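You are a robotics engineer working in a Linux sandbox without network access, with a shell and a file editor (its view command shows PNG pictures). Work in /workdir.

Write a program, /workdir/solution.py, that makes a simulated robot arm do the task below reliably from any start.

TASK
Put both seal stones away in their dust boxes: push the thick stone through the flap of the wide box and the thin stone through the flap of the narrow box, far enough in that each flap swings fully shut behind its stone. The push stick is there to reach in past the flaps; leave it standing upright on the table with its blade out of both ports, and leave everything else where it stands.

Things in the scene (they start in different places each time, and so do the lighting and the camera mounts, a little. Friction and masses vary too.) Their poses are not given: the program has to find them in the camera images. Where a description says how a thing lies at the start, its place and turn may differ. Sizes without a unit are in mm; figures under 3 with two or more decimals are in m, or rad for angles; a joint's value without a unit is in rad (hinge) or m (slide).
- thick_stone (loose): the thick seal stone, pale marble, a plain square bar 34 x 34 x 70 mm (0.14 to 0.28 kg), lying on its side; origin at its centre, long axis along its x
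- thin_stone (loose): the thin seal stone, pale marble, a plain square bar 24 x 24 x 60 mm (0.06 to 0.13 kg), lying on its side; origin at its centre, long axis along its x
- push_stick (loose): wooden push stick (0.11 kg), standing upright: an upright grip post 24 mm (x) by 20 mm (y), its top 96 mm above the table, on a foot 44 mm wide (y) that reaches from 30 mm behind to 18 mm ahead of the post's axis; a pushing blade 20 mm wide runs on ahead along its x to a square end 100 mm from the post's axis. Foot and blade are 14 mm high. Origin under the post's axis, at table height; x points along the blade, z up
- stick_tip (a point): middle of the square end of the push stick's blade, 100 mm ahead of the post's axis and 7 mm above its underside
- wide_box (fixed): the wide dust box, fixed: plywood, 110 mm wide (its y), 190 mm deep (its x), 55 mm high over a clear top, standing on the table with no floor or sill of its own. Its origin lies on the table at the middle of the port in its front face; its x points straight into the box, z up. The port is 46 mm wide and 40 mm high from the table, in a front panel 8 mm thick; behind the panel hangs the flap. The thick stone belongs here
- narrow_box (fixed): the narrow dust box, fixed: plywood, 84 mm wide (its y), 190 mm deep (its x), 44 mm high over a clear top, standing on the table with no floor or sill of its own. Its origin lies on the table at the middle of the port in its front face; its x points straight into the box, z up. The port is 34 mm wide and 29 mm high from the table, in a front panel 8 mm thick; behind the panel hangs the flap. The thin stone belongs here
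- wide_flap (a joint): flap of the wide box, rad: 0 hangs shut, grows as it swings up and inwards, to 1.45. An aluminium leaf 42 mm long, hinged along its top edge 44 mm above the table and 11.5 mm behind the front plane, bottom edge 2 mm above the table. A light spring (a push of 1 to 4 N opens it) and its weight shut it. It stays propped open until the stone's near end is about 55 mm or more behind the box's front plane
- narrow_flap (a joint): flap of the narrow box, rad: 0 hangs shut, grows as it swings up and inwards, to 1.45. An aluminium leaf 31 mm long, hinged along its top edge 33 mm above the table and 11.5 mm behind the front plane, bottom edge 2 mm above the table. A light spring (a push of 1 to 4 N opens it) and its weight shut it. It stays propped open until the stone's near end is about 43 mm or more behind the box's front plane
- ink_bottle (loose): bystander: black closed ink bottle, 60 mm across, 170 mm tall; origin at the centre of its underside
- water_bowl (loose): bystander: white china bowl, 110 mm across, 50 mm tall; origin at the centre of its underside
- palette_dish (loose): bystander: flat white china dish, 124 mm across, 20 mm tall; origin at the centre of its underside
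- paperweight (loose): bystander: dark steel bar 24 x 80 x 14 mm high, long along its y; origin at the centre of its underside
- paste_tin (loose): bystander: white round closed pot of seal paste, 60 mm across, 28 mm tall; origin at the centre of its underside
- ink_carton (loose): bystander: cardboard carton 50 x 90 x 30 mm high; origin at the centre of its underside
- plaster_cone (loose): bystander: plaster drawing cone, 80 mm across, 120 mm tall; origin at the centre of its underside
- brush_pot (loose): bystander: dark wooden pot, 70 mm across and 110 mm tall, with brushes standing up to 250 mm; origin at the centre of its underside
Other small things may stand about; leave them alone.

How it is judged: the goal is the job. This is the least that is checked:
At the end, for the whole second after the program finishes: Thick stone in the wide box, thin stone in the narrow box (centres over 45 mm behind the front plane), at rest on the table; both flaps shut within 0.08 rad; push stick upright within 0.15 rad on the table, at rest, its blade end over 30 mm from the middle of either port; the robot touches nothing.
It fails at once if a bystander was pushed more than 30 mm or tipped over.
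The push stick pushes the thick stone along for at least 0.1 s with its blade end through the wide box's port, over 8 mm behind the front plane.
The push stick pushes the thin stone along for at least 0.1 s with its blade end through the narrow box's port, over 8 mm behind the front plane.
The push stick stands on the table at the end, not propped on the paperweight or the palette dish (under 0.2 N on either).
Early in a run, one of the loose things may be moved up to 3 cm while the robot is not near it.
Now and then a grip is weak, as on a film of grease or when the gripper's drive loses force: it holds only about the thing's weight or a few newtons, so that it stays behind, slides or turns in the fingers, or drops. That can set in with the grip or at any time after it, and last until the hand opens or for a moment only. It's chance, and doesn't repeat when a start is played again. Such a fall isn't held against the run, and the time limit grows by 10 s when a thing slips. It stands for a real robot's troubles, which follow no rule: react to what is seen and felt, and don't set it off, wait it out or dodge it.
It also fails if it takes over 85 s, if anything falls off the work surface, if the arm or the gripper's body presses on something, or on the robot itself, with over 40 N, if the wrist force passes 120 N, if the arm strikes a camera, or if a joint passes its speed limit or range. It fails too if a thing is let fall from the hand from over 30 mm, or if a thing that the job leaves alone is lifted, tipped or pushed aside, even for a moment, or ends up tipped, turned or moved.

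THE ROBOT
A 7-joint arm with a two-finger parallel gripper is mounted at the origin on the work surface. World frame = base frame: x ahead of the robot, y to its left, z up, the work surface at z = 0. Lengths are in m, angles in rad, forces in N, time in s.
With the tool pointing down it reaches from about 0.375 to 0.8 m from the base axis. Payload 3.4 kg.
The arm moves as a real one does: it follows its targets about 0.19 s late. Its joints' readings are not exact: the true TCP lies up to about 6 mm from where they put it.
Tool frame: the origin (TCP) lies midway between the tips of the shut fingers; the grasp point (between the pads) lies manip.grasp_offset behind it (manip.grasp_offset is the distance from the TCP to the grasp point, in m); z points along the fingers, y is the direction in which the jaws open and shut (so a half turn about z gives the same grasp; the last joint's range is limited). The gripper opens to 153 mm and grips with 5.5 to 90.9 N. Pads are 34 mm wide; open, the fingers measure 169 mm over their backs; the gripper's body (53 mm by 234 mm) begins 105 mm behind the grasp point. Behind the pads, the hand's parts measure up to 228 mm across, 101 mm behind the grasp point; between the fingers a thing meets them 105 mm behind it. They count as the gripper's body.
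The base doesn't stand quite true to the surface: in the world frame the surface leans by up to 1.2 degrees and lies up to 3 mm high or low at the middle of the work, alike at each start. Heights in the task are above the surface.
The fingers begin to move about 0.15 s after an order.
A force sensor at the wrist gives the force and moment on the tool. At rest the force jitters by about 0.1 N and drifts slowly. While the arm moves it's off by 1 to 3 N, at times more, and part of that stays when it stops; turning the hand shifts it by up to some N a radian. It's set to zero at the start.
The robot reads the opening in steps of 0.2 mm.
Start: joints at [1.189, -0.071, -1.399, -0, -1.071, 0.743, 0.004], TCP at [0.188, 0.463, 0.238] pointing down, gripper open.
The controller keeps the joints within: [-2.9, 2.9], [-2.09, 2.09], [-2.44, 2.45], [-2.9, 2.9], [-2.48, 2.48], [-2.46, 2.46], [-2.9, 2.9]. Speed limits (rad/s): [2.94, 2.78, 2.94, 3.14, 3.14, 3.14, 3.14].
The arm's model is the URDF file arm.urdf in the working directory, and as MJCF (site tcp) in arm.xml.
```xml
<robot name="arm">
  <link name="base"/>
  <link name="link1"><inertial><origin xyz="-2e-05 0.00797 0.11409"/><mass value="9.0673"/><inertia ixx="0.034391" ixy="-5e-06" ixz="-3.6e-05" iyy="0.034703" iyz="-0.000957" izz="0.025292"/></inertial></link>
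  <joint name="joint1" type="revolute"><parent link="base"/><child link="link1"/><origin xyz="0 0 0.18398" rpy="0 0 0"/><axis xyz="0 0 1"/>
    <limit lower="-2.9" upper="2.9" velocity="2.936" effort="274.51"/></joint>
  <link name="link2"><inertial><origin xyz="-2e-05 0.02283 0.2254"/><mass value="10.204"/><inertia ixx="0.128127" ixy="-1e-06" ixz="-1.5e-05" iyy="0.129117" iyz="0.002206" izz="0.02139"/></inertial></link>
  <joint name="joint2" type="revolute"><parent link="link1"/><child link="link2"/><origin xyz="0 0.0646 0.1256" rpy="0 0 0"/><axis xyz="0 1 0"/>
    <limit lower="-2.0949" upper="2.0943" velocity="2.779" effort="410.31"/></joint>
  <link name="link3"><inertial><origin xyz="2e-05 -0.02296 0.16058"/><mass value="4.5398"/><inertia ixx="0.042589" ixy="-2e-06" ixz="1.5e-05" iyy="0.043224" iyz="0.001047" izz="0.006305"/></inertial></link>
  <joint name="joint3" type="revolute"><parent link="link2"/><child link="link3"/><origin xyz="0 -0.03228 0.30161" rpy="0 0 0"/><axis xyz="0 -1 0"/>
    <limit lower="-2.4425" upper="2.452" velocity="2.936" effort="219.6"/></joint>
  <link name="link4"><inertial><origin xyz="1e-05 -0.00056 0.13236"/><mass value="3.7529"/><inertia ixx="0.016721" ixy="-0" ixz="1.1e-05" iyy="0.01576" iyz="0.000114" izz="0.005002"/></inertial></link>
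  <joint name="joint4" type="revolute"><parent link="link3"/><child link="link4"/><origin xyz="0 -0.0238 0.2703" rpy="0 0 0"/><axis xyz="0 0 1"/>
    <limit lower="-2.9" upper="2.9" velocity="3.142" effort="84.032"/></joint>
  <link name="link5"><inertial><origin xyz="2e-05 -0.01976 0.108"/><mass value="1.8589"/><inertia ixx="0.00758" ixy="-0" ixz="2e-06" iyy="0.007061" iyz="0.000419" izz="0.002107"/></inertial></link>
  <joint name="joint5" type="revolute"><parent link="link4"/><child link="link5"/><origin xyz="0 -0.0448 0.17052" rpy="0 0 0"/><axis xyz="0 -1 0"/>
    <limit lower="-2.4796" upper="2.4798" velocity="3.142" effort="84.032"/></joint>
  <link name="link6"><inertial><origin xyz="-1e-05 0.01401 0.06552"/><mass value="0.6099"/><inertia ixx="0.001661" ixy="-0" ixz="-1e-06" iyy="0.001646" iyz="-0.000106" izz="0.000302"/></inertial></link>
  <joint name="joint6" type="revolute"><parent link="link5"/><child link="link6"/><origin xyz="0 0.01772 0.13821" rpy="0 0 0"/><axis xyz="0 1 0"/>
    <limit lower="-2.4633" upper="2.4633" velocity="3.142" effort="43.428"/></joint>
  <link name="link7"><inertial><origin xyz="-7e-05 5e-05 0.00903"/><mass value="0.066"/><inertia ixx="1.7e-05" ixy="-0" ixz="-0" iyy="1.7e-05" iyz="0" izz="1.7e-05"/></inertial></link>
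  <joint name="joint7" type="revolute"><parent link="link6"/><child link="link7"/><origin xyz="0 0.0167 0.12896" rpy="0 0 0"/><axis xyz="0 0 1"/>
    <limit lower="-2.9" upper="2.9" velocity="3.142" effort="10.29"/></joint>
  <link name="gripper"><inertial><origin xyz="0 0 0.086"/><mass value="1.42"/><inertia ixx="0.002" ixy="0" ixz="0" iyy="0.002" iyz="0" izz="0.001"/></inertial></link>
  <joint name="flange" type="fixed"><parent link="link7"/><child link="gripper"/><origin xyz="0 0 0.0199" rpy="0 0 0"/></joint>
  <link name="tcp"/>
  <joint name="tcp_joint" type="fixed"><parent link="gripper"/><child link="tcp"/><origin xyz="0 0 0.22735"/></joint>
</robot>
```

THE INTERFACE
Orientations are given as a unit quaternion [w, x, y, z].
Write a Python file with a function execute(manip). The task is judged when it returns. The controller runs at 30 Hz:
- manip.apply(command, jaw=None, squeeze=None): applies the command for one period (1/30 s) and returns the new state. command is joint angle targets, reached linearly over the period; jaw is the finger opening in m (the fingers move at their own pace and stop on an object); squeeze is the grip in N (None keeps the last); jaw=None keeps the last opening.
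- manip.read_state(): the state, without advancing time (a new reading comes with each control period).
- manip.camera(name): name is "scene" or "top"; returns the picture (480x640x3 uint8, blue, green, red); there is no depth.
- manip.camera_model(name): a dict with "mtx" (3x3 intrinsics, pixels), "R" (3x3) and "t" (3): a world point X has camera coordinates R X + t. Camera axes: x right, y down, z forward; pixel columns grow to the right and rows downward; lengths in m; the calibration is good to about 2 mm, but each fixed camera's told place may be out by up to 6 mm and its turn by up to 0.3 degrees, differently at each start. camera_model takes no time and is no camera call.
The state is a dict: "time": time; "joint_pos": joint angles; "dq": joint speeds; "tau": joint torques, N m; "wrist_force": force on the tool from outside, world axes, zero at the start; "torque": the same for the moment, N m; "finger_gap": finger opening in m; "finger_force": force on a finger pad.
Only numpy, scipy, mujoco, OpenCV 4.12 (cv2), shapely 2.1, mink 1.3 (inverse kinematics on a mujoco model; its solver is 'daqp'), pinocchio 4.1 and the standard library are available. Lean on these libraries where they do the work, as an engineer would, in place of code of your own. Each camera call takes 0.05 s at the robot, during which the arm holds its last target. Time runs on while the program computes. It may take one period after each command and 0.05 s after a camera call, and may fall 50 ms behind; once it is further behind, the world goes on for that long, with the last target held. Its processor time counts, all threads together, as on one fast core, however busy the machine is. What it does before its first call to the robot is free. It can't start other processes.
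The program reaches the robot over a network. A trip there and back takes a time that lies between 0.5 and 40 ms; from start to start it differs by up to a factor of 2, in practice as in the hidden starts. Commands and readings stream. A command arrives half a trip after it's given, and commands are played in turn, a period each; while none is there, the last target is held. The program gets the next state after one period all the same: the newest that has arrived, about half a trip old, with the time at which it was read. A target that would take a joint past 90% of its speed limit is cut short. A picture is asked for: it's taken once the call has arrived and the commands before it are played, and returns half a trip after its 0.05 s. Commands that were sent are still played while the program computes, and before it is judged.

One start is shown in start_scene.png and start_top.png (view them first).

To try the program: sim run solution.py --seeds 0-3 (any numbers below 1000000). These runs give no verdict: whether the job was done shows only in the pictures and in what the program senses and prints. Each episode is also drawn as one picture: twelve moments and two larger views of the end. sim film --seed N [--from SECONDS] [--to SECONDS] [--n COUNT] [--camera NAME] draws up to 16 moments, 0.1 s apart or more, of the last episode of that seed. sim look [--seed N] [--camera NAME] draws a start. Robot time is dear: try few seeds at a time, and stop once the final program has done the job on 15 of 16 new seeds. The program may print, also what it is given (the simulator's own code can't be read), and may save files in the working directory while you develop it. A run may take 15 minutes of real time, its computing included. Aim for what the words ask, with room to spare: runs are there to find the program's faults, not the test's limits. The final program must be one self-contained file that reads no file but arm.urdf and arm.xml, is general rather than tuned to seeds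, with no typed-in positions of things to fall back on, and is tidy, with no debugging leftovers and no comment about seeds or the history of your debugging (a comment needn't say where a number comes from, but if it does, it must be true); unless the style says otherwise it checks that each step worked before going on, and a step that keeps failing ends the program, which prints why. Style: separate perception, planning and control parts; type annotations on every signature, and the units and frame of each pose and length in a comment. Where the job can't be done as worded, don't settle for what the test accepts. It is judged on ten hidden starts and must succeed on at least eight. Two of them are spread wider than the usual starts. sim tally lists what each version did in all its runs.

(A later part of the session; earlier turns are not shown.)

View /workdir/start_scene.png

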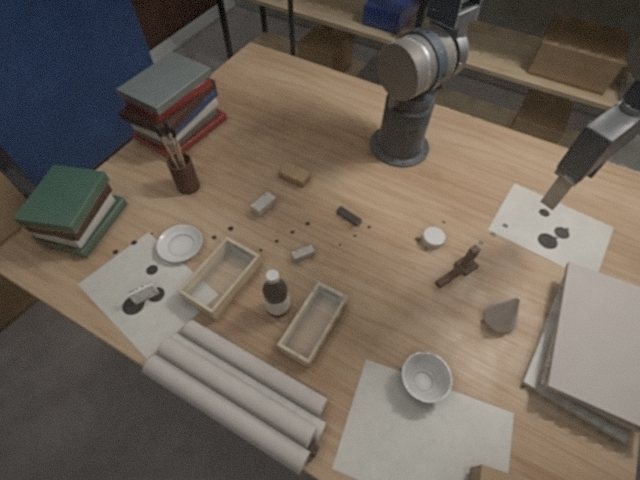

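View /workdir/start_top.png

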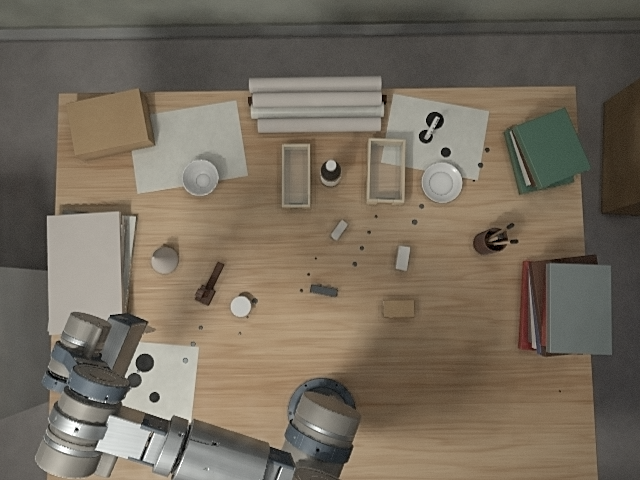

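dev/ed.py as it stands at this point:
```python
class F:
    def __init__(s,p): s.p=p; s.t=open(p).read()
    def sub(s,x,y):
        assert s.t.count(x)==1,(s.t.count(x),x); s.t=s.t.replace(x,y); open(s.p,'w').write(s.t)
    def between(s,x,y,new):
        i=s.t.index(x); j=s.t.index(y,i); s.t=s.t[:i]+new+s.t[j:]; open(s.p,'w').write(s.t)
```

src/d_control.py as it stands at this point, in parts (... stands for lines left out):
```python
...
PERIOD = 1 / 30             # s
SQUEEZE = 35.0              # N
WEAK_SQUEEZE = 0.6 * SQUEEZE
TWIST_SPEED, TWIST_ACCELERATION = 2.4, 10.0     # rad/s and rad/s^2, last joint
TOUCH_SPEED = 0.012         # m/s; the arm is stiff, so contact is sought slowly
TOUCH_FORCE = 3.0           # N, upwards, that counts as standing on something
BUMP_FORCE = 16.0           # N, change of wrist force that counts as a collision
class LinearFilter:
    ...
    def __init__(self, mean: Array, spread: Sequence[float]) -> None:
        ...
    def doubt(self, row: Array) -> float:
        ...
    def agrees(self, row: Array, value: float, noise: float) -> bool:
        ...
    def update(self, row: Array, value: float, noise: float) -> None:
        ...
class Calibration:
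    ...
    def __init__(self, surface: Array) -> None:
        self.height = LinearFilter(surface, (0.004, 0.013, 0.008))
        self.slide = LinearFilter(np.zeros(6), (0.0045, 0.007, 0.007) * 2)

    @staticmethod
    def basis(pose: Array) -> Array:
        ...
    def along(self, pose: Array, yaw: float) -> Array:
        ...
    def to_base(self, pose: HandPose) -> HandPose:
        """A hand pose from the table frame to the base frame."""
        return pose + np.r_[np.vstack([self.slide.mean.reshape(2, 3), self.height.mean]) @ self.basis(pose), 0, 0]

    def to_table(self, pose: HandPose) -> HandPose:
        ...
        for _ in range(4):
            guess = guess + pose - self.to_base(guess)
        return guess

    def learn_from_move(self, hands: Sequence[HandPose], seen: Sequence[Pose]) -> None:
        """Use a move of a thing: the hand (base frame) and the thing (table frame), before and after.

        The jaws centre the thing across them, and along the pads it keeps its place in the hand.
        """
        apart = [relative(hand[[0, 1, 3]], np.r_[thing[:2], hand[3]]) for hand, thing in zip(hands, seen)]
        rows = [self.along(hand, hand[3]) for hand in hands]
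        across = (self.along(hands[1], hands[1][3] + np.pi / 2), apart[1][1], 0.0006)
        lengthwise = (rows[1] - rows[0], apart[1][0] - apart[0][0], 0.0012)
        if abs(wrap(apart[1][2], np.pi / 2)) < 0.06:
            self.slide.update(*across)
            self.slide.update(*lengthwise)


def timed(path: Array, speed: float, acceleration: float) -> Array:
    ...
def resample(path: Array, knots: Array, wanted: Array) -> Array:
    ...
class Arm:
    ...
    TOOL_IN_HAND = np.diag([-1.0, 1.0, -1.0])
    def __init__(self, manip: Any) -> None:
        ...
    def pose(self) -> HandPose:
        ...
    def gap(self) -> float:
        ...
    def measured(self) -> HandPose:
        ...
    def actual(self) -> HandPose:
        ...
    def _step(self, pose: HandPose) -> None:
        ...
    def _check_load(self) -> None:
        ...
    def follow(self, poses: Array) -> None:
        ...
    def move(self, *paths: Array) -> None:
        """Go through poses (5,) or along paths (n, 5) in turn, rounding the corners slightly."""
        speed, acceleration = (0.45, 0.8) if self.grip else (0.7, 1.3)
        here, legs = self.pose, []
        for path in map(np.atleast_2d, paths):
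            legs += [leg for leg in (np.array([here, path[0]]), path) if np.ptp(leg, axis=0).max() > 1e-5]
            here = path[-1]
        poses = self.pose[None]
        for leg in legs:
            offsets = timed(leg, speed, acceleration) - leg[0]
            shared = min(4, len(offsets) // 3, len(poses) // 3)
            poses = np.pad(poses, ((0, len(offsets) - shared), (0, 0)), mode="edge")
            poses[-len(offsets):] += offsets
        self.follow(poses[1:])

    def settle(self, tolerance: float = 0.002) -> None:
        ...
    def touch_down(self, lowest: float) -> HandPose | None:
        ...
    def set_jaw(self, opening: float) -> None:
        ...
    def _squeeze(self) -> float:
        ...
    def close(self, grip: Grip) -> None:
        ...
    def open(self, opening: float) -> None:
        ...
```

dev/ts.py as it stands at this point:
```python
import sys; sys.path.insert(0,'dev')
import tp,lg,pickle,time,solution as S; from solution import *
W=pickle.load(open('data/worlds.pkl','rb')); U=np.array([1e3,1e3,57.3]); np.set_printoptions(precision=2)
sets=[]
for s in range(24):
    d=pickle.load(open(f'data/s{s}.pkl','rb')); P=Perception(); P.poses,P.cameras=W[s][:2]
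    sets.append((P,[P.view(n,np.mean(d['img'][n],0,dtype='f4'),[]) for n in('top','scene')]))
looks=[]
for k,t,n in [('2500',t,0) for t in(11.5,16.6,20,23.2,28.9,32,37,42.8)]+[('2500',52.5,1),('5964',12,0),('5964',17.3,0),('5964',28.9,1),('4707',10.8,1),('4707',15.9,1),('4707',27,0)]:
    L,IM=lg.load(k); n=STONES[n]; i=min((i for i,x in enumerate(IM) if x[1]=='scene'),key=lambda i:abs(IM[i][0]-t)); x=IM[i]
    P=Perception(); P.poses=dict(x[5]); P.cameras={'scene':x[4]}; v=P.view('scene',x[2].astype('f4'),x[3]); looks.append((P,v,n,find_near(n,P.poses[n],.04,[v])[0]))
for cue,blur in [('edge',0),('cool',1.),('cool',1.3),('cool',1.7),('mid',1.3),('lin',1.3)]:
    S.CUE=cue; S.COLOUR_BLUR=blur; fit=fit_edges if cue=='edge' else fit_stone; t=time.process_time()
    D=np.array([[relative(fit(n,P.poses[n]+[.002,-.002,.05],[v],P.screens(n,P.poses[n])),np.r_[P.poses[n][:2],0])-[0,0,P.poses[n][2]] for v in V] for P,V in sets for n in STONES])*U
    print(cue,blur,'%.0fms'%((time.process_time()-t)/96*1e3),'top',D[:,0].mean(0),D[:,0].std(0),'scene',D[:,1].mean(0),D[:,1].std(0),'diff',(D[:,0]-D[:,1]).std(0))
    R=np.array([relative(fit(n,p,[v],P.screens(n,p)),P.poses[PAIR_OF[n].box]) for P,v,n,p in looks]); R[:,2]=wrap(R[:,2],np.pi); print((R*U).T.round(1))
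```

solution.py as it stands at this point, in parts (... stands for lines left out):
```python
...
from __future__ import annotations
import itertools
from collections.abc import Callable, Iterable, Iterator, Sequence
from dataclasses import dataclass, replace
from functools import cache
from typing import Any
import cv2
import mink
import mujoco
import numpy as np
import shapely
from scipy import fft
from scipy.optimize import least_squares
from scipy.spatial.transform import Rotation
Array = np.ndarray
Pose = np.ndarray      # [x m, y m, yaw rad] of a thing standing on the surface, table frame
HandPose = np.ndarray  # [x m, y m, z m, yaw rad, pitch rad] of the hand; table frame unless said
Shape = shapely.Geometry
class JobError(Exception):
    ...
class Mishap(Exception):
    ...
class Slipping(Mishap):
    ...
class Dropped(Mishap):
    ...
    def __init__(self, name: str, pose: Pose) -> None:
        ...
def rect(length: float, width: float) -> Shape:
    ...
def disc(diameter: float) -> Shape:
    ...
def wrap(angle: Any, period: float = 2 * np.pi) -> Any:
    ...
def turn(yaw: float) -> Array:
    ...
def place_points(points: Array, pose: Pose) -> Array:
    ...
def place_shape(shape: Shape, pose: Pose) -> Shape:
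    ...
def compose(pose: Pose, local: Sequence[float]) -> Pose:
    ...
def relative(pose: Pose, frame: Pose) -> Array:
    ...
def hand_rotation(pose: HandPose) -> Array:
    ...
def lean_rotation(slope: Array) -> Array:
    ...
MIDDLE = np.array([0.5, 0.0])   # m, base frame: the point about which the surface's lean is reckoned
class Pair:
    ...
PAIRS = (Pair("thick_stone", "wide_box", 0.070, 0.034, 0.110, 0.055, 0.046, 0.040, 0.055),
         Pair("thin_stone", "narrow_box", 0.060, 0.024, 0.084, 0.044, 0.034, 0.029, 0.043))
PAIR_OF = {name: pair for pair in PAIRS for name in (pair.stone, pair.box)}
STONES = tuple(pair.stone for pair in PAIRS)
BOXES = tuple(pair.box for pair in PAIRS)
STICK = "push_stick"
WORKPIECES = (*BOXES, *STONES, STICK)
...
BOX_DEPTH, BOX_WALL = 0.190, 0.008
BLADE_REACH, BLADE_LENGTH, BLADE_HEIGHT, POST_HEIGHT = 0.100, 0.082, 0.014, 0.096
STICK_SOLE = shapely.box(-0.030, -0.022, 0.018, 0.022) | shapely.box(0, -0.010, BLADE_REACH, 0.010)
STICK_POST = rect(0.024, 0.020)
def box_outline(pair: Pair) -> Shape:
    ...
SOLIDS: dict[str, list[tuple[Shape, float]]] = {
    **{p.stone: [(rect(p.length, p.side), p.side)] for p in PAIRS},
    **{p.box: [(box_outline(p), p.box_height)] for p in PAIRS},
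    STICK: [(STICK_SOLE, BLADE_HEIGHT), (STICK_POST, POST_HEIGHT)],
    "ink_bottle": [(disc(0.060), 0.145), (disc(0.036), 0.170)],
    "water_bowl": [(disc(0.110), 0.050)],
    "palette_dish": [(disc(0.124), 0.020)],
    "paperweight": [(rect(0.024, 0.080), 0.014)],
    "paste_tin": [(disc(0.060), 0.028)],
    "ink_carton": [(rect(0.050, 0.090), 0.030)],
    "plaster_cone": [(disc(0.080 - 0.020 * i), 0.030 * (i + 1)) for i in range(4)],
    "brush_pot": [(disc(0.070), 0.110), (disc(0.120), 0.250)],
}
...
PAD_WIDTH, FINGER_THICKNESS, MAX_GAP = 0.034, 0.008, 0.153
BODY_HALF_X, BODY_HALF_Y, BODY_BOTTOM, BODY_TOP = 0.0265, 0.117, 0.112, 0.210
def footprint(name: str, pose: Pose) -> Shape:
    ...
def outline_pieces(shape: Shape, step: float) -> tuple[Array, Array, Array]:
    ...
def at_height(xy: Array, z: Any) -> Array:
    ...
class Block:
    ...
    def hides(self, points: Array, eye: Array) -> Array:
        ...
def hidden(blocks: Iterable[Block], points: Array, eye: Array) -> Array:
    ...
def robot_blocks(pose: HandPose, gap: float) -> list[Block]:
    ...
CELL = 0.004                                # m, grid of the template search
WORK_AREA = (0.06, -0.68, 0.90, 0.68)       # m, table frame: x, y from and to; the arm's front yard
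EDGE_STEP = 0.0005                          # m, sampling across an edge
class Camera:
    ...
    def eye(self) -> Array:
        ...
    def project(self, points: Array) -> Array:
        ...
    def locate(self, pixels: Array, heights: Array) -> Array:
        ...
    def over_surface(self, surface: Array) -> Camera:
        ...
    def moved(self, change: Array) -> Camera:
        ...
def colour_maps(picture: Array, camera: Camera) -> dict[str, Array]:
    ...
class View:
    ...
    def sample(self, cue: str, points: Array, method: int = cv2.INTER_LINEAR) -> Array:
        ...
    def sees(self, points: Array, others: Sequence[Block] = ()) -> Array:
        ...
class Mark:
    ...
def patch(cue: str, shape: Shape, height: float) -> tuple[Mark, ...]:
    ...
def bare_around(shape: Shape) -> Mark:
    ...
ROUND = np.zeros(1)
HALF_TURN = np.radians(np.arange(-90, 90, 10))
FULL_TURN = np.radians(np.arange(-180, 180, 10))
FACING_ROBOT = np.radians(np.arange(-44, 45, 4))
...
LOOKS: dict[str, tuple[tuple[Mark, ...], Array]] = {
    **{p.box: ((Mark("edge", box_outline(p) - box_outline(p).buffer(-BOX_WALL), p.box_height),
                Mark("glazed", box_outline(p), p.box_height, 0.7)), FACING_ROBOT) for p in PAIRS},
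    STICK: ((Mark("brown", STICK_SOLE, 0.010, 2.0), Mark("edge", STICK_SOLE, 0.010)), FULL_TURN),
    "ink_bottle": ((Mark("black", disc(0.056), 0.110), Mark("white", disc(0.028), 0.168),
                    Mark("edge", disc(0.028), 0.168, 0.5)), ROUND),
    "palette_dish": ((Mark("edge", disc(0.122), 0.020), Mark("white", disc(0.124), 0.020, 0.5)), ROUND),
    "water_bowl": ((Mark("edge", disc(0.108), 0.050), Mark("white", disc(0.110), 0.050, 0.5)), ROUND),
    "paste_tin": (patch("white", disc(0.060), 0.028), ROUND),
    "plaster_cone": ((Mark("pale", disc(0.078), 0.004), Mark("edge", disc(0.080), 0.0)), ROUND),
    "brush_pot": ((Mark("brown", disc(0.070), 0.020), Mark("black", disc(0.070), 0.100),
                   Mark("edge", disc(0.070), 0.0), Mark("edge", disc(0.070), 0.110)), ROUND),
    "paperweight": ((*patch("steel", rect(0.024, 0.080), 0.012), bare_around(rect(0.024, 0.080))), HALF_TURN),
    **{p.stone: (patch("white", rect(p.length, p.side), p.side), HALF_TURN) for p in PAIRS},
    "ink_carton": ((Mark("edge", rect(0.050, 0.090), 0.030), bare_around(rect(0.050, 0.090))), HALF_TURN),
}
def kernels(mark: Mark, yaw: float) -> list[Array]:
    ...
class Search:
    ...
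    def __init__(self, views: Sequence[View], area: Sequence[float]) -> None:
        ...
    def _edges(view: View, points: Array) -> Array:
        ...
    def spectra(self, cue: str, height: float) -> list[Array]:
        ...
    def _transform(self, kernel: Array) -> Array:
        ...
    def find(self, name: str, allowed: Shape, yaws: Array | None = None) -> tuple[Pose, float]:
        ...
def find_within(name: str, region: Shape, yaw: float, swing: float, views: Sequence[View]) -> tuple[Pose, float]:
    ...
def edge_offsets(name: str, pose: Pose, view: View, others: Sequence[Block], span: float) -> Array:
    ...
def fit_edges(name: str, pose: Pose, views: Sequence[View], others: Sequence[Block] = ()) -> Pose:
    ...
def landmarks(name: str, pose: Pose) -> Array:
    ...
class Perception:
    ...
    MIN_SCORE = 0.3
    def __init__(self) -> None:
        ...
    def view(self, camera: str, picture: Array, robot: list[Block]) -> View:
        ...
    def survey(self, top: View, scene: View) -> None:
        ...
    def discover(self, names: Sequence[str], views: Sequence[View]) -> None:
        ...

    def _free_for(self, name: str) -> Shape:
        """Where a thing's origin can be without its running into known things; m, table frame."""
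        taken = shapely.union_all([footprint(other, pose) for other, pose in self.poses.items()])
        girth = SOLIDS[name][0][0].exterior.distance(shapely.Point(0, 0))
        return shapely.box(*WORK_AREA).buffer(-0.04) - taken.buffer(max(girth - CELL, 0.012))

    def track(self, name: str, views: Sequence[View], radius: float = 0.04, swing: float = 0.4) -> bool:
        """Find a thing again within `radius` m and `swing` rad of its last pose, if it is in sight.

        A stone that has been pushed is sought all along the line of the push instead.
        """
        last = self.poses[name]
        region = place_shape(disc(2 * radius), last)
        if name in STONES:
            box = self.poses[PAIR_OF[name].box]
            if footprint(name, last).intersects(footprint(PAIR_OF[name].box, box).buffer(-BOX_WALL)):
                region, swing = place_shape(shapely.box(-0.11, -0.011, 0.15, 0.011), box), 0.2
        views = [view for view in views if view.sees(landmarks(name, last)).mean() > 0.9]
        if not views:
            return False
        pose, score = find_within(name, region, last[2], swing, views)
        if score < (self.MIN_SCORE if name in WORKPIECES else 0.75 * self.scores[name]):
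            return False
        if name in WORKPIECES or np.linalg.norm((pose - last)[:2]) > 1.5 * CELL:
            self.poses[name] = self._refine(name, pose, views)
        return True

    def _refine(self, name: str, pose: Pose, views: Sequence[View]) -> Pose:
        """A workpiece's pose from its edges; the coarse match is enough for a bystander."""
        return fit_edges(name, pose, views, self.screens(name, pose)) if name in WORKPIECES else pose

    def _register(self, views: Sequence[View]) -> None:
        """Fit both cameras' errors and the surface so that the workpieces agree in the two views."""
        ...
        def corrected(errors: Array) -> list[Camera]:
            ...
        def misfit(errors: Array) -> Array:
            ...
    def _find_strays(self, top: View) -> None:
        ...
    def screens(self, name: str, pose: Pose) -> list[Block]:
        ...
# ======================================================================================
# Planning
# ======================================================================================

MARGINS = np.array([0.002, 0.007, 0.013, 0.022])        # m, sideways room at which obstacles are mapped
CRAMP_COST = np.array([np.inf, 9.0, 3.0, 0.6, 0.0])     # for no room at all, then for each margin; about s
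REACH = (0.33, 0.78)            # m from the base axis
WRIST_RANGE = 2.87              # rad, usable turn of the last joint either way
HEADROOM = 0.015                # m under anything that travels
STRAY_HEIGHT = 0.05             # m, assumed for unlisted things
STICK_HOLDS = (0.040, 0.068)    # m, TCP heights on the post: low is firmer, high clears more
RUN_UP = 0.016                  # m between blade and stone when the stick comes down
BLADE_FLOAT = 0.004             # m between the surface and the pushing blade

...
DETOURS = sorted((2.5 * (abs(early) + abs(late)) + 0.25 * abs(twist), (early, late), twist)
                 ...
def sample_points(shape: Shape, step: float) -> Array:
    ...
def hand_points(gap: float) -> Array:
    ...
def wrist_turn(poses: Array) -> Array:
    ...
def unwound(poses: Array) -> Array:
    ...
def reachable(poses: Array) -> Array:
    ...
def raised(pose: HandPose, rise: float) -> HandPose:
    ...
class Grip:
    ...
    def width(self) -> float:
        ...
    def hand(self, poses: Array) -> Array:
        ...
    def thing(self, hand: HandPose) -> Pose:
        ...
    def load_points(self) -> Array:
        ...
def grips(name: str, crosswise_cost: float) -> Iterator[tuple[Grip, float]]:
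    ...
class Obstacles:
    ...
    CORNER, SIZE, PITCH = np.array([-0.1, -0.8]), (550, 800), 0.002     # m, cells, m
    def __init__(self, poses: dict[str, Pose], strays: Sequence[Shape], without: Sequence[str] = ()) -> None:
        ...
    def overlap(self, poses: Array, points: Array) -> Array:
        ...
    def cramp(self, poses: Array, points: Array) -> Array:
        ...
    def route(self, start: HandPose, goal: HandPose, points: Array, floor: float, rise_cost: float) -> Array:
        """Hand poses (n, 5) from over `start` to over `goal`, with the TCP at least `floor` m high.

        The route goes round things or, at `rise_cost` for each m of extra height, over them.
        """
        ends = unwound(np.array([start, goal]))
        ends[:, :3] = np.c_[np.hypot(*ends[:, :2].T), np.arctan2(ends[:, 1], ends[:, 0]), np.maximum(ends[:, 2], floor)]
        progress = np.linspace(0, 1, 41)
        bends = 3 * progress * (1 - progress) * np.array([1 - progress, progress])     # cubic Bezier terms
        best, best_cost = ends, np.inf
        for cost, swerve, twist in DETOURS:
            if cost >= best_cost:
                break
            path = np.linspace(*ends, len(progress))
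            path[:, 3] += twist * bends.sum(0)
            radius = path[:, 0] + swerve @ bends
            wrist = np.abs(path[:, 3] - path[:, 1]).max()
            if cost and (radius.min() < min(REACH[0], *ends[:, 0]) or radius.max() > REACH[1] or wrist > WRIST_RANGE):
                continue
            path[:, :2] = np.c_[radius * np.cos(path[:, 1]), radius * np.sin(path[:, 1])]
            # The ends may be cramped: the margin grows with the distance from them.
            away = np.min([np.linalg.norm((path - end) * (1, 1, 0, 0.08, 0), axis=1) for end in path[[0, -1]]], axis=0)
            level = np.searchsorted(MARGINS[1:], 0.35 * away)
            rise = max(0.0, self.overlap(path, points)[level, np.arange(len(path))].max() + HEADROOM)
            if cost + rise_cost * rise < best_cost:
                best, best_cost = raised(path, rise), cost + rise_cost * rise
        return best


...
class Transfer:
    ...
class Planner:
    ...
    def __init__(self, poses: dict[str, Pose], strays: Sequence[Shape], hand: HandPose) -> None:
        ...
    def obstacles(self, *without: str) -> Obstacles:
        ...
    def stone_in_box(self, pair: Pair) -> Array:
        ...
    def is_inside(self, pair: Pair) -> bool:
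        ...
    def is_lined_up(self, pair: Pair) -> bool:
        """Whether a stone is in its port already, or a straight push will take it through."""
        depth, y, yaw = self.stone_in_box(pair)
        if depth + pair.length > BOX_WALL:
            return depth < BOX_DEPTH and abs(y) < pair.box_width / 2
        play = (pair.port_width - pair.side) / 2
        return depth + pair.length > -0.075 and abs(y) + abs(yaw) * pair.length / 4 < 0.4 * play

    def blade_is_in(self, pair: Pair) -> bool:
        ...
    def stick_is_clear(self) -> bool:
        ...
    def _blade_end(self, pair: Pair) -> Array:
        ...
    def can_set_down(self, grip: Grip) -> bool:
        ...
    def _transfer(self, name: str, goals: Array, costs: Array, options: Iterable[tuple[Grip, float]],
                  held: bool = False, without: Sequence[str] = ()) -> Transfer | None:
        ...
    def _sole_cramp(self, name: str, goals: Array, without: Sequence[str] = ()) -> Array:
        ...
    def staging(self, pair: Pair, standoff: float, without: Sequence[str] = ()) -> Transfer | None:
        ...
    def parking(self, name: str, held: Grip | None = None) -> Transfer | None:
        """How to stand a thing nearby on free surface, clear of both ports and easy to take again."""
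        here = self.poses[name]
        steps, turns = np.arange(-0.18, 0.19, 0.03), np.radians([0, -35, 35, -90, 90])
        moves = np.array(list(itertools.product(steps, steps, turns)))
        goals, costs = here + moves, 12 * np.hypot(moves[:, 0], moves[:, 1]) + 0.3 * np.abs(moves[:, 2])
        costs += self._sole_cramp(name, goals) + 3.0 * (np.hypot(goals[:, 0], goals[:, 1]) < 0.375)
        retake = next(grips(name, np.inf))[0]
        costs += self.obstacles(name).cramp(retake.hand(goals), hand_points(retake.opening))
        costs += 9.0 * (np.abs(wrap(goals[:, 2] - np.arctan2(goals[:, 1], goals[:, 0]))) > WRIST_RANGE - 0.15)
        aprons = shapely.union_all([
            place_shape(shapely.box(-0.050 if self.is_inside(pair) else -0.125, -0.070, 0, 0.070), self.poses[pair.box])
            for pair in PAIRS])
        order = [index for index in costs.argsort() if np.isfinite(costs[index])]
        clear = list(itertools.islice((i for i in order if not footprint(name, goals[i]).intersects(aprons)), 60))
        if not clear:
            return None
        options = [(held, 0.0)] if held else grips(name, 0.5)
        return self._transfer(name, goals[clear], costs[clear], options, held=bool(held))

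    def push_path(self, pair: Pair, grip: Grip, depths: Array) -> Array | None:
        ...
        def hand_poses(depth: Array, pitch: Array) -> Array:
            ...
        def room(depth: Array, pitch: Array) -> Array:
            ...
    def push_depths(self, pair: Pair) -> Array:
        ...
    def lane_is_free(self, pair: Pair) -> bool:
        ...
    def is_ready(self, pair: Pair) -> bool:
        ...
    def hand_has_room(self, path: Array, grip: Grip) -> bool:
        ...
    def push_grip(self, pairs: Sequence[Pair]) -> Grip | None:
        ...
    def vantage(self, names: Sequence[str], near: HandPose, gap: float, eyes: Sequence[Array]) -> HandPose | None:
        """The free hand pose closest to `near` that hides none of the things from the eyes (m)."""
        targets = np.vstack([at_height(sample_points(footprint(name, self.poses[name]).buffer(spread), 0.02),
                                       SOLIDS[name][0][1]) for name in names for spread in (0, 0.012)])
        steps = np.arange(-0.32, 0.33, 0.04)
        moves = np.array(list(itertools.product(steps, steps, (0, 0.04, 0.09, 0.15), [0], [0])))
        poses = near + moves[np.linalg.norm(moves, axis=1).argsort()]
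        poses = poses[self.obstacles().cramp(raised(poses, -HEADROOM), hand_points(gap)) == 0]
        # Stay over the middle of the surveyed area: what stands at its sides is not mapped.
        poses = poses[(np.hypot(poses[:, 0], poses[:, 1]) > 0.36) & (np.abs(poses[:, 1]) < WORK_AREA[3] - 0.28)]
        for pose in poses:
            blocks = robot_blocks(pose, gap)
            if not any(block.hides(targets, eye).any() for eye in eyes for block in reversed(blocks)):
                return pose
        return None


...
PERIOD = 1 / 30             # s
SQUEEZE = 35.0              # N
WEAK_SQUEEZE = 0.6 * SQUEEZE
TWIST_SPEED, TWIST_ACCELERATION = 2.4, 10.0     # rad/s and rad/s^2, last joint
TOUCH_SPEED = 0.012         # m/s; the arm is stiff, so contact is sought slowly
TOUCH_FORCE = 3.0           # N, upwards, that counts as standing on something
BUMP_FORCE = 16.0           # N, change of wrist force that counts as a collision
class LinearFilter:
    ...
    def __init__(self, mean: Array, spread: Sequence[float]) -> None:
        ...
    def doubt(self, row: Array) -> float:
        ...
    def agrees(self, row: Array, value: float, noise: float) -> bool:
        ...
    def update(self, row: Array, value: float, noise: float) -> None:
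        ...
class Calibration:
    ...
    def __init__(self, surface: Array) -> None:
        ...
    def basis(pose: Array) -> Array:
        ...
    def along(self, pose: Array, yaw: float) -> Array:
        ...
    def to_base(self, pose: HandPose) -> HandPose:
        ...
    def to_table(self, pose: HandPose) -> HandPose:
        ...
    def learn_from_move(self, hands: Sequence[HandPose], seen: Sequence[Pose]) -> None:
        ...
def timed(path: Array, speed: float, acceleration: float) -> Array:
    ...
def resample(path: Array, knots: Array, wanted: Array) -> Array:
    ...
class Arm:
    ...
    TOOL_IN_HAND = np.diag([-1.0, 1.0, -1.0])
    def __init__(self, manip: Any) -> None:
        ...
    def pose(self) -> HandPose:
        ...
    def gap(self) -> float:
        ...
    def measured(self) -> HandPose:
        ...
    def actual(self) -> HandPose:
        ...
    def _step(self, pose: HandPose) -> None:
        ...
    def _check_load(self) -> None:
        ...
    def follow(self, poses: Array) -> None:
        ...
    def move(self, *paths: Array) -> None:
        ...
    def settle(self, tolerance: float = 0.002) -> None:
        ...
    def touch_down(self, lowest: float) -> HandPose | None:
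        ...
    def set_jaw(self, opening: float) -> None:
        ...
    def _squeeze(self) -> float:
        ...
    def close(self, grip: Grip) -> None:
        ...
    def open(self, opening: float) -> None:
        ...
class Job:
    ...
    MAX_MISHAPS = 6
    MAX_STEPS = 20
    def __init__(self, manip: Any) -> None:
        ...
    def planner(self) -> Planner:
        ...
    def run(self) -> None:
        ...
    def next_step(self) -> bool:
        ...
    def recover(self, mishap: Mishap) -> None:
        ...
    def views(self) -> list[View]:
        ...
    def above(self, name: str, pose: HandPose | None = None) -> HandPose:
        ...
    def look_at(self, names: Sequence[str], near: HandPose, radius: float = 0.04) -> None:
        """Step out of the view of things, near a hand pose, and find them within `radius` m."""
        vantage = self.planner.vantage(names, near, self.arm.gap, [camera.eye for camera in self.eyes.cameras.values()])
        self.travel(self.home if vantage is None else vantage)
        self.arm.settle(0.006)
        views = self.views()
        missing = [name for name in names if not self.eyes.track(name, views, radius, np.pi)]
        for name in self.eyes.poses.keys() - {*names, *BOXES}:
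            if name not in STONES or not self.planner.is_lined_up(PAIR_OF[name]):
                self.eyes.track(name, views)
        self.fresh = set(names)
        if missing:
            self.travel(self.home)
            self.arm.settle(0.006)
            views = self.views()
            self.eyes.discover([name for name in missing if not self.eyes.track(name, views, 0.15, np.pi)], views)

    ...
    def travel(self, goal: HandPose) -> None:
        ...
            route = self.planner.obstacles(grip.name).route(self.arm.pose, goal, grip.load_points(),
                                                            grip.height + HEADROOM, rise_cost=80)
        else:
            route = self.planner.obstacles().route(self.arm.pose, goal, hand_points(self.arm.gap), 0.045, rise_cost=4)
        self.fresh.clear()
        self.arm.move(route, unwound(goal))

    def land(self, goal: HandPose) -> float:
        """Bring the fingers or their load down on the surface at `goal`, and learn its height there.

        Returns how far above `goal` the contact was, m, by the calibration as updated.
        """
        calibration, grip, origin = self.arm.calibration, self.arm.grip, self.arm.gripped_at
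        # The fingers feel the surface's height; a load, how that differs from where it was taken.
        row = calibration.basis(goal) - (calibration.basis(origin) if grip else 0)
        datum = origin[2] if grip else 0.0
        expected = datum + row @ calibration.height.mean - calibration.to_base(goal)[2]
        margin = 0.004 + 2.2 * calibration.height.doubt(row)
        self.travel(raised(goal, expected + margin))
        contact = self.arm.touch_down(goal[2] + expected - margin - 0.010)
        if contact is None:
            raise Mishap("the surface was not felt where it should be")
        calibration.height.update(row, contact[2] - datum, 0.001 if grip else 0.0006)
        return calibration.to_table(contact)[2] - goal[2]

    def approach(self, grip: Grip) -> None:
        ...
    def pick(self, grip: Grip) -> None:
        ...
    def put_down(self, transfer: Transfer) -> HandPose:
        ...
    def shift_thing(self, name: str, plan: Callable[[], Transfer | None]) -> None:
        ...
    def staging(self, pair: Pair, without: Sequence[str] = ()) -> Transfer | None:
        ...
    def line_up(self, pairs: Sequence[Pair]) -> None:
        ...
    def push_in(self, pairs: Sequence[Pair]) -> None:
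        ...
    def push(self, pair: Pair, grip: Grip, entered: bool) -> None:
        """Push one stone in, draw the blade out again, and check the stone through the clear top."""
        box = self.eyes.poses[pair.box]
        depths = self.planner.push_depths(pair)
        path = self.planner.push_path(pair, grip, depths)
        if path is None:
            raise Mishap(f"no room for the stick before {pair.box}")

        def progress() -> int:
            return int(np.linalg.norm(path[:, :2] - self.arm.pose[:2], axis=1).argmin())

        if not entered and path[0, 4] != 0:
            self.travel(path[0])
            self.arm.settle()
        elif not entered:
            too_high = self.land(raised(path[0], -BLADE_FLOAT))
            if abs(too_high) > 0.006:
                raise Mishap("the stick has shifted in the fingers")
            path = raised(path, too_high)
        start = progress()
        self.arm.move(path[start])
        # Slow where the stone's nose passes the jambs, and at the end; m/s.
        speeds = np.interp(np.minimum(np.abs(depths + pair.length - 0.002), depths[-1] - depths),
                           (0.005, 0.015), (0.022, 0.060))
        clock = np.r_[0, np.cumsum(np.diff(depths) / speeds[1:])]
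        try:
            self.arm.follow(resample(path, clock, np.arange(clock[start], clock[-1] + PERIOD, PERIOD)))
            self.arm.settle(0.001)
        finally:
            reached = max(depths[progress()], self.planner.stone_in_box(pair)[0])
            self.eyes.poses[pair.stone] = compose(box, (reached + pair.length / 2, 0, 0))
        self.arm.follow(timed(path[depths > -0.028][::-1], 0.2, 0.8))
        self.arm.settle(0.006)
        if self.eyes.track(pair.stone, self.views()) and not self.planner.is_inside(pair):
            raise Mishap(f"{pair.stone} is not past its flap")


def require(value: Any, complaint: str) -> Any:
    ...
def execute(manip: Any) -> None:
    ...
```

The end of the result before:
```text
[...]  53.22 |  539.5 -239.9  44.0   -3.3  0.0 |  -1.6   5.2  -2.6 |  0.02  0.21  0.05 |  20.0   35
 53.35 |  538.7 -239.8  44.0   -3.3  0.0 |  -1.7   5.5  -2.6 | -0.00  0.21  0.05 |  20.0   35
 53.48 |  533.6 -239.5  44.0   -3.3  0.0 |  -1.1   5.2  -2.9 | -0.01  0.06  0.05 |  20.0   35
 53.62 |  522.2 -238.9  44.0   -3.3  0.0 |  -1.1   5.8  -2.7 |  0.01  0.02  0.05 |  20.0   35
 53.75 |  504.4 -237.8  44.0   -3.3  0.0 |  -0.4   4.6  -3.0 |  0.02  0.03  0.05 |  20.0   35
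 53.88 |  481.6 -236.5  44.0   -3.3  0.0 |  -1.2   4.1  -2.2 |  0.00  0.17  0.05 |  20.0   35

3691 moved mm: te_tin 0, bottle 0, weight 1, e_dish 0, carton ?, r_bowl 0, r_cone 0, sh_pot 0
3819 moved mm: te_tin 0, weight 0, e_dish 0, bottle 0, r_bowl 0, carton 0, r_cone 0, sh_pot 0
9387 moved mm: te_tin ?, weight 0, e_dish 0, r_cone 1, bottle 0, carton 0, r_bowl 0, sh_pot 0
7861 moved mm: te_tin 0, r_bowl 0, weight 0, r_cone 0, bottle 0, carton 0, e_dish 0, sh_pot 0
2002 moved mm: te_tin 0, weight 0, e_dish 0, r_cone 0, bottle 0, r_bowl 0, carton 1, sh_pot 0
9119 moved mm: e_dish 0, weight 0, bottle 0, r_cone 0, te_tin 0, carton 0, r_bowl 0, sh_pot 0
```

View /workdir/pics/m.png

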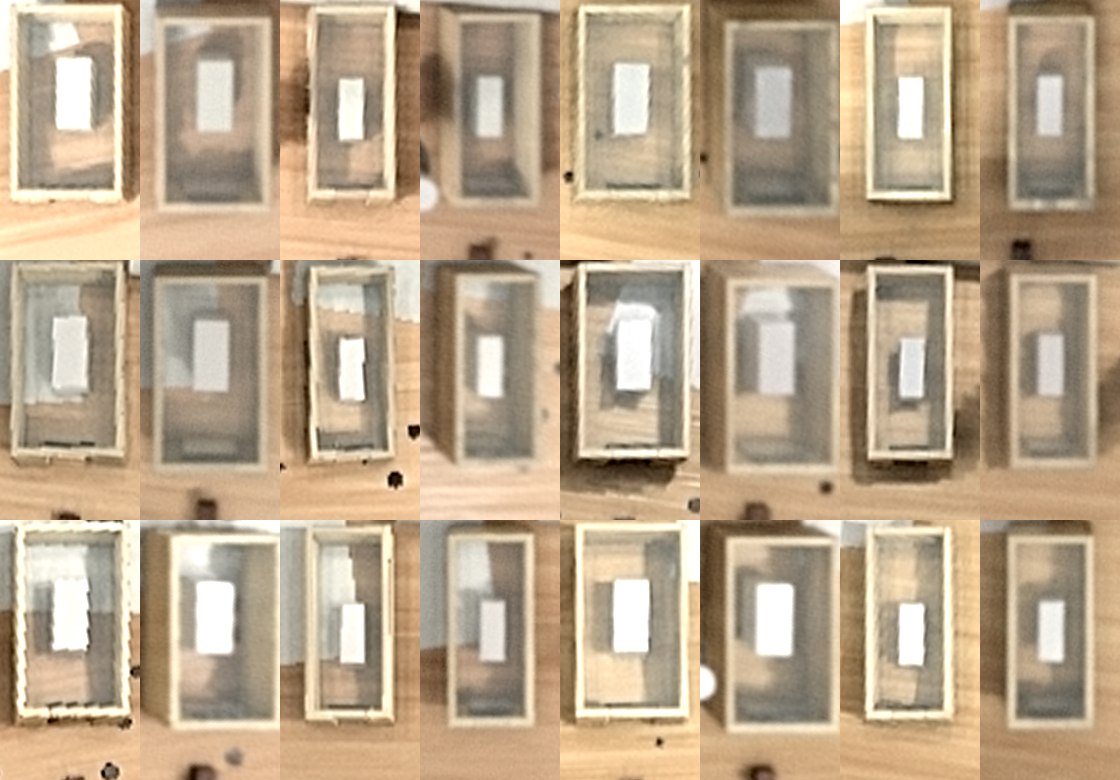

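```bash
cd /workdir; grep -c "self.skew" src/d_control.py; python - <<'E'
import sys; sys.path.insert(0,'dev')
from ed import F
a,b,c,d,e=[F('src/'+n+'.py') for n in('a_common','b_perception','c_planning','d_control','e_job')]
d.sub("(0.0045, 0.007, 0.007) * 2)\n","(0.0045, 0.007, 0.007) * 2)\n        self.skew = LinearFilter(np.zeros(1), (0.012,))     # of the hand's yaw, rad\n")
d.sub("        return pose + np.r_[np.vstack([self.slide.mean.reshape(2, 3), self.height.mean]) @ self.basis(pose), 0, 0]",
"        shift = np.vstack([self.slide.mean.reshape(2, 3), self.height.mean]) @ self.basis(pose)\n        return pose + np.r_[shift, self.skew.mean, 0]")
d.sub('''        if abs(wrap(apart[1][2], np.pi / 2)) < 0.06:
''','''        skew = wrap(hands[1][3] - seen[1][2], np.pi / 2)
        if abs(skew) < 0.07:
            self.skew.update(np.ones(1), skew, 0.010)
''')
d.sub("The jaws centre the thing across them,","The jaws square and centre the thing across them,")
d.sub("(0.45, 0.8) if self.grip else (0.7, 1.3)","(0.45, 0.9) if self.grip else (0.75, 1.6)")
c.sub("WRIST_RANGE = 2.87 ","WRIST_RANGE = 2.85 ")
b.between("    def track(","    def _refine",'''    def track(self, name: str, views: Sequence[View], radius: float = 0.04, ignore: float = 0.0) -> bool:
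        """Find a thing again within `radius` m of its last pose; False if it is not to be seen.

        A stone that has been pushed is sought all along the line of the push instead.
        The last pose is kept if the thing seems to have moved by less than `ignore` m.
        """
        last = self.poses[name]
        region, swing = place_shape(disc(2 * radius), last), np.pi
        for box in BOXES:
            if footprint(name, last).intersects(footprint(box, self.poses[box]).buffer(-BOX_WALL)):
                swing = 0.2
                if name in STONES:
                    region = place_shape(shapely.box(-0.11, -0.013, 0.15, 0.013), self.poses[box])
        views = [view for view in views if view.sees(landmarks(name, last)).mean() > 0.9]
        if not views:
            return False
        pose, score = find_within(name, region, last[2], swing, views)
        if score < (self.MIN_SCORE if name in WORKPIECES else 0.75 * self.scores[name]):
            return False
        pose = self._refine(name, pose, views)
        if np.linalg.norm((pose - last)[:2]) >= ignore:
            self.poses[name] = pose
        return True

''')
e.sub("views, radius, np.pi)","views, radius)"); e.sub("views, 0.15, np.pi)","views, 0.15)")
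e.sub('''            if name not in STONES or not self.planner.is_lined_up(PAIR_OF[name]):
                self.eyes.track(name, views)
''','''            self.eyes.track(name, views, ignore=0.006)
''')
c.sub('''        return depth + pair.length > -0.075 and abs(y) + abs(yaw) * pair.length / 4 < 0.4 * play''',
'''        standoff = -depth - pair.length
        return standoff < 0.075 and abs(y) + abs(yaw) * pair.length / 4 + 0.02 * standoff < 0.47 * play''')
c.sub("WRIST_RANGE = ","SIDE_LIMIT = 0.40               # m, |y| within which the hand stays when it may choose: the rest is unmapped\nWRIST_RANGE = ")
c.sub("        # Stay over the middle of the surveyed area: what stands at its sides is not mapped.\n","")
c.sub("< WORK_AREA[3] - 0.28","< SIDE_LIMIT")
c.between("            wrist = np.abs(path[:, 3]","            # The ends may be",'''            wrist = np.abs(path[:, 3] - path[:, 1]).max()
            path[:, :2] = np.c_[radius * np.cos(path[:, 1]), radius * np.sin(path[:, 1])]
            if cost and (radius.min() < min(REACH[0], *ends[:, 0]) or radius.max() > REACH[1] or wrist > WRIST_RANGE
                         or np.abs(path[:, 1]).max() > max(SIDE_LIMIT, *np.abs(path[[0, -1], 1]))):
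                continue
''')
c.sub("        costs += self._sole_cramp(name, goals) + 3.0 * (np.hypot(goals[:, 0], goals[:, 1]) < 0.375)\n",
"        costs += self._sole_cramp(name, goals)\n        costs += 3.0 * ((np.hypot(goals[:, 0], goals[:, 1]) < 0.375) | (np.abs(goals[:, 1]) > SIDE_LIMIT))\n")
e.between("    def land(","        contact = self.arm.touch_down",'''    def land(self, goal: HandPose) -> float:
        """Bring the fingers or their load down on the surface at `goal`, and learn its height there.

        Returns how far above `goal` the contact was, m, by the calibration as updated.
        """
        calibration = self.arm.calibration
        row, datum, expected = self.forecast_contact(goal)
        margin = 0.004 + 2.2 * calibration.height.doubt(row)
        self.travel(raised(goal, expected + margin))
''')
e.sub("0.001 if grip else 0.0006","0.001 if self.arm.grip else 0.0006")
e.sub("    def land(",'''    def forecast_contact(self, goal: HandPose) -> tuple[Array, float, float]:
        """For a contact at `goal`: the height filter's row, its datum, and how far above `goal` it is due, m.

        The fingers feel the surface's height; a load, how that differs from where it was taken.
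        """
        calibration, origin = self.arm.calibration, self.arm.gripped_at
        row, datum = calibration.basis(goal), 0.0
        if self.arm.grip:
            row, datum = row - calibration.basis(origin), origin[2]
        return row, datum, datum + row @ calibration.height.mean - calibration.to_base(goal)[2]

    def land(''')
e.sub('''        if not entered and path[0, 4] != 0:
''','''        if not entered and path[0, 4] != 0:     # a tipped stick can't feel for the surface
            row, _, expected = self.forecast_contact(np.r_[path[-1, :2], grip.height, path[-1, 3:]])
            path = raised(path, expected + min(self.arm.calibration.height.doubt(row), 0.002))
''')
e.sub('''            self.arm.follow(resample(path, clock, np.arange(clock[start], clock[-1] + PERIOD, PERIOD)))
            self.arm.settle(0.001)
''','''            if not self.planner.is_inside(pair):
                self.arm.follow(resample(path, clock, np.arange(clock[start], clock[-1] + PERIOD, PERIOD)))
                self.arm.settle(0.001)
''')
e.sub("        self.arm.follow(timed(path[depths > -0.028][::-1], 0.2, 0.8))\n","        way_out = path[np.searchsorted(depths, -0.028):progress() + 1][::-1]\n        self.arm.follow(timed(way_out, 0.2, 0.8))\n")
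E
sh dev/mk; cat > dev/mock.py <<'E'
# kinematic stand-in with perfect sight: exercises planning, IK and timing only
import sys,pickle,traceback; sys.path.insert(0,'.')
import solution as S; from solution import *
from multiprocessing import Pool
W=pickle.load(open('data/worlds.pkl','rb')); Q0=np.array([1.189,-.071,-1.399,0,-1.071,.743,.004])
def layout(s):
    r=np.random.default_rng(s); base=W[s%24][0]
    while True:
        P={}
        for n in [*BOXES,*[k for k in SOLIDS if k not in WORKPIECES],STICK,*STONES]:
            for _ in range(50):
                p=base[n]+r.uniform(-1,1,3)*((.02,.02,.08) if n in BOXES else (.04,.04,3.14) if n in WORKPIECES else (.02,.02,.2))
                if all(footprint(n,p).distance(footprint(k,q))>.012 for k,q in P.items()) and (n not in WORKPIECES or np.hypot(*p[:2])>.37): P[n]=p;break
        if len(P)==13: return P
def run(s):
    T=layout(s); T0=dict(T); st=dict(t=0,v=0,clear=(1,''),pitch=0,rmin=1,rise=0,ik=0); steps=[]
    class M:
        q=Q0;gap=.153;f=0
        def camera_model(m,n): c=W[s%24][1][n]; return dict(mtx=c.intrinsics,R=c.rotation,t=c.shift)
        def read_state(m): return dict(time=st['t'],joint_pos=m.q,wrist_force=np.array([0,0,m.f]),finger_gap=m.gap,finger_force=35)
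        def apply(m,q,jaw,squeeze):
            st['t']+=1/30; st['v']=max(st['v'],np.abs(q-m.q).max()*30); m.q=q; a=J.arm; p=a.pose; g=a.grip
            m.gap+=np.clip((jaw or J.want.width)-m.gap,-.005,.005); m.f=5.*(p[2]<(g.height if g else 0))
            st['pitch']=max(st['pitch'],abs(p[4])); st['rmin']=min(st['rmin'],np.hypot(*p[:2]))
            if g: st['rise']=max(st['rise'],p[2]-g.height)
            if round(st['t']*30)%2==0:
                a.state=m.read_state(); st['ik']=max(st['ik'],np.abs((a.actual()-p)*[1,1,1,.1,.1]).max())
                X=(g.load_points() if g else hand_points(round(m.gap,3)))@hand_rotation(p).T+p[:3]
                for n,o in T.items():
                    if n in WORKPIECES: continue
                    for sh,top in SOLIDS[n]:
                        x=X[X[:,2]<top+.002]
                        if len(x) and np.hypot(*(o-p[:3])[:2])<.25: st['clear']=min(st['clear'],(round(place_shape(sh,o).distance(shapely.multipoints(x[:,:2])),4),n+'@%.0f'%st['t']))
            return m.read_state()
    J=Job(M()); J.eyes.poses=T; J.eyes.survey=lambda *a:None; J.eyes.track=lambda *a,**k:True
    def views(): st['t']+=.75; return []
    J.views=views; pk=J.pick
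    def pick(g): J.want=g; steps.append(g.name[:5]+str(g.quarters)); st['t']+=1; pk(g)
    J.pick=pick
    try: J.run(); res='ok'
    except JobError as e: res=str(e)
    except Exception: res=traceback.format_exc()
    return s,res,st,steps
if __name__=='__main__':
    cv2.setNumThreads(1); R=Pool(4).map(run,eval(sys.argv[1]),1)
    for s,res,st,steps in R:
        if res!='ok' or st['t']>62 or st['v']>2.6 or st['clear'][0]<.007 or st['ik']>.001 or st['rmin']<.3 or st['rise']>.13: print(s,res,{k:v if k=='clear' else round(float(v),3) for k,v in st.items()},steps)
    print(sum(r[1]=='ok' for r in R),len(R),np.percentile([r[2]['t'] for r in R],[10,50,90,100]),np.bincount([len(r[3]) for r in R]),np.percentile([r[2]['rise'] for r in R],[10,50,75,90]))
E
time OMP_NUM_THREADS=1 OPENBLAS_NUM_THREADS=1 python dev/mock.py "range(192)"
```

```text
0
34 no way to lay a stone before its port {'t': 10.85, 'v': 2.358, 'clear': (0.0466, 'paperweight@5'), 'pitch': 0.0, 'rmin': 0.485, 'rise': 0.015, 'ik': 0.0} ['thick0']
38 no way to lay a stone before its port {'t': 13.183, 'v': 1.181, 'clear': (0.0278, 'ink_bottle@7'), 'pitch': 0.0, 'rmin': 0.44, 'rise': 0.015, 'ik': 0.0} ['thin_0']
74 ok {'t': 50.05, 'v': 2.392, 'clear': (0.0024, 'ink_bottle@18'), 'pitch': 0.0, 'rmin': 0.457, 'rise': 0.049, 'ik': 0.0} ['thin_0', 'thick2', 'push_0']
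106 ok {'t': 49.983, 'v': 2.982, 'clear': (0.0154, 'ink_bottle@8'), 'pitch': 0.314, 'rmin': 0.364, 'rise': 0.039, 'ik': 0.0} ['thick0', 'thin_3', 'push_2']
122 ok {'t': 48.817, 'v': 1.631, 'clear': (0.0, 'brush_pot@28'), 'pitch': 0.0, 'rmin': 0.434, 'rise': 0.265, 'ik': 0.0} ['thin_2', 'thick2', 'push_0']
125 ok {'t': 54.283, 'v': 2.393, 'clear': (0.0064, 'plaster_cone@25'), 'pitch': 0.279, 'rmin': 0.359, 'rise': 0.035, 'ik': 0.0} ['thick2', 'push_0', 'thin_2', 'push_0']
131 ok {'t': 49.717, 'v': 3.373, 'clear': (0.0186, 'ink_carton@41'), 'pitch': 0.384, 'rmin': 0.373, 'rise': 0.05, 'ik': 0.0} ['thin_2', 'thick0', 'push_2']
146 no way to move push_stick {'t': 21.817, 'v': 2.269, 'clear': (0.0249, 'ink_bottle@9'), 'pitch': 0.0, 'rmin': 0.459, 'rise': 0.049, 'ik': 0.0} ['thin_2', 'thick0']
152 ok {'t': 50.583, 'v': 2.386, 'clear': (0.0, 'brush_pot@28'), 'pitch': 0.454, 'rmin': 0.371, 'rise': 0.294, 'ik': 0.0} ['thin_2', 'thick2', 'push_0']
168 ok {'t': 50.05, 'v': 2.173, 'clear': (0.0049, 'paste_tin@31'), 'pitch': 0.733, 'rmin': 0.423, 'rise': 0.065, 'ik': 0.0} ['thick2', 'thin_2', 'push_0']
170 ok {'t': 57.967, 'v': 2.383, 'clear': (0.0046, 'brush_pot@29'), 'pitch': 0.0, 'rmin': 0.406, 'rise': 0.049, 'ik': 0.0} ['thin_0', 'thick3', 'push_0', 'push_0']
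172 ok {'t': 48.283, 'v': 1.937, 'clear': (0.0047, 'brush_pot@17'), 'pitch': 0.0, 'rmin': 0.435, 'rise': 0.015, 'ik': 0.0} ['thick2', 'thin_2', 'push_0']
182 ok {'t': 50.217, 'v': 2.395, 'clear': (0.004, 'brush_pot@8'), 'pitch': 0.209, 'rmin': 0.406, 'rise': 0.265, 'ik': 0.0} ['thick2', 'thin_1', 'push_0']
183 ok {'t': 50.85, 'v': 2.358, 'clear': (0.0, 'brush_pot@29'), 'pitch': 0.244, 'rmin': 0.425, 'rise': 0.278, 'ik': 0.0} ['thin_2', 'thick0', 'push_0']
189 192 [45.46333333 48.63333333 57.425      61.03333333] [  0   2   1 146  43] [0.015      0.03730777 0.049      0.0577696 ]

real	2m14.786s
user	8m32.889s
sys	0m4.105s
```

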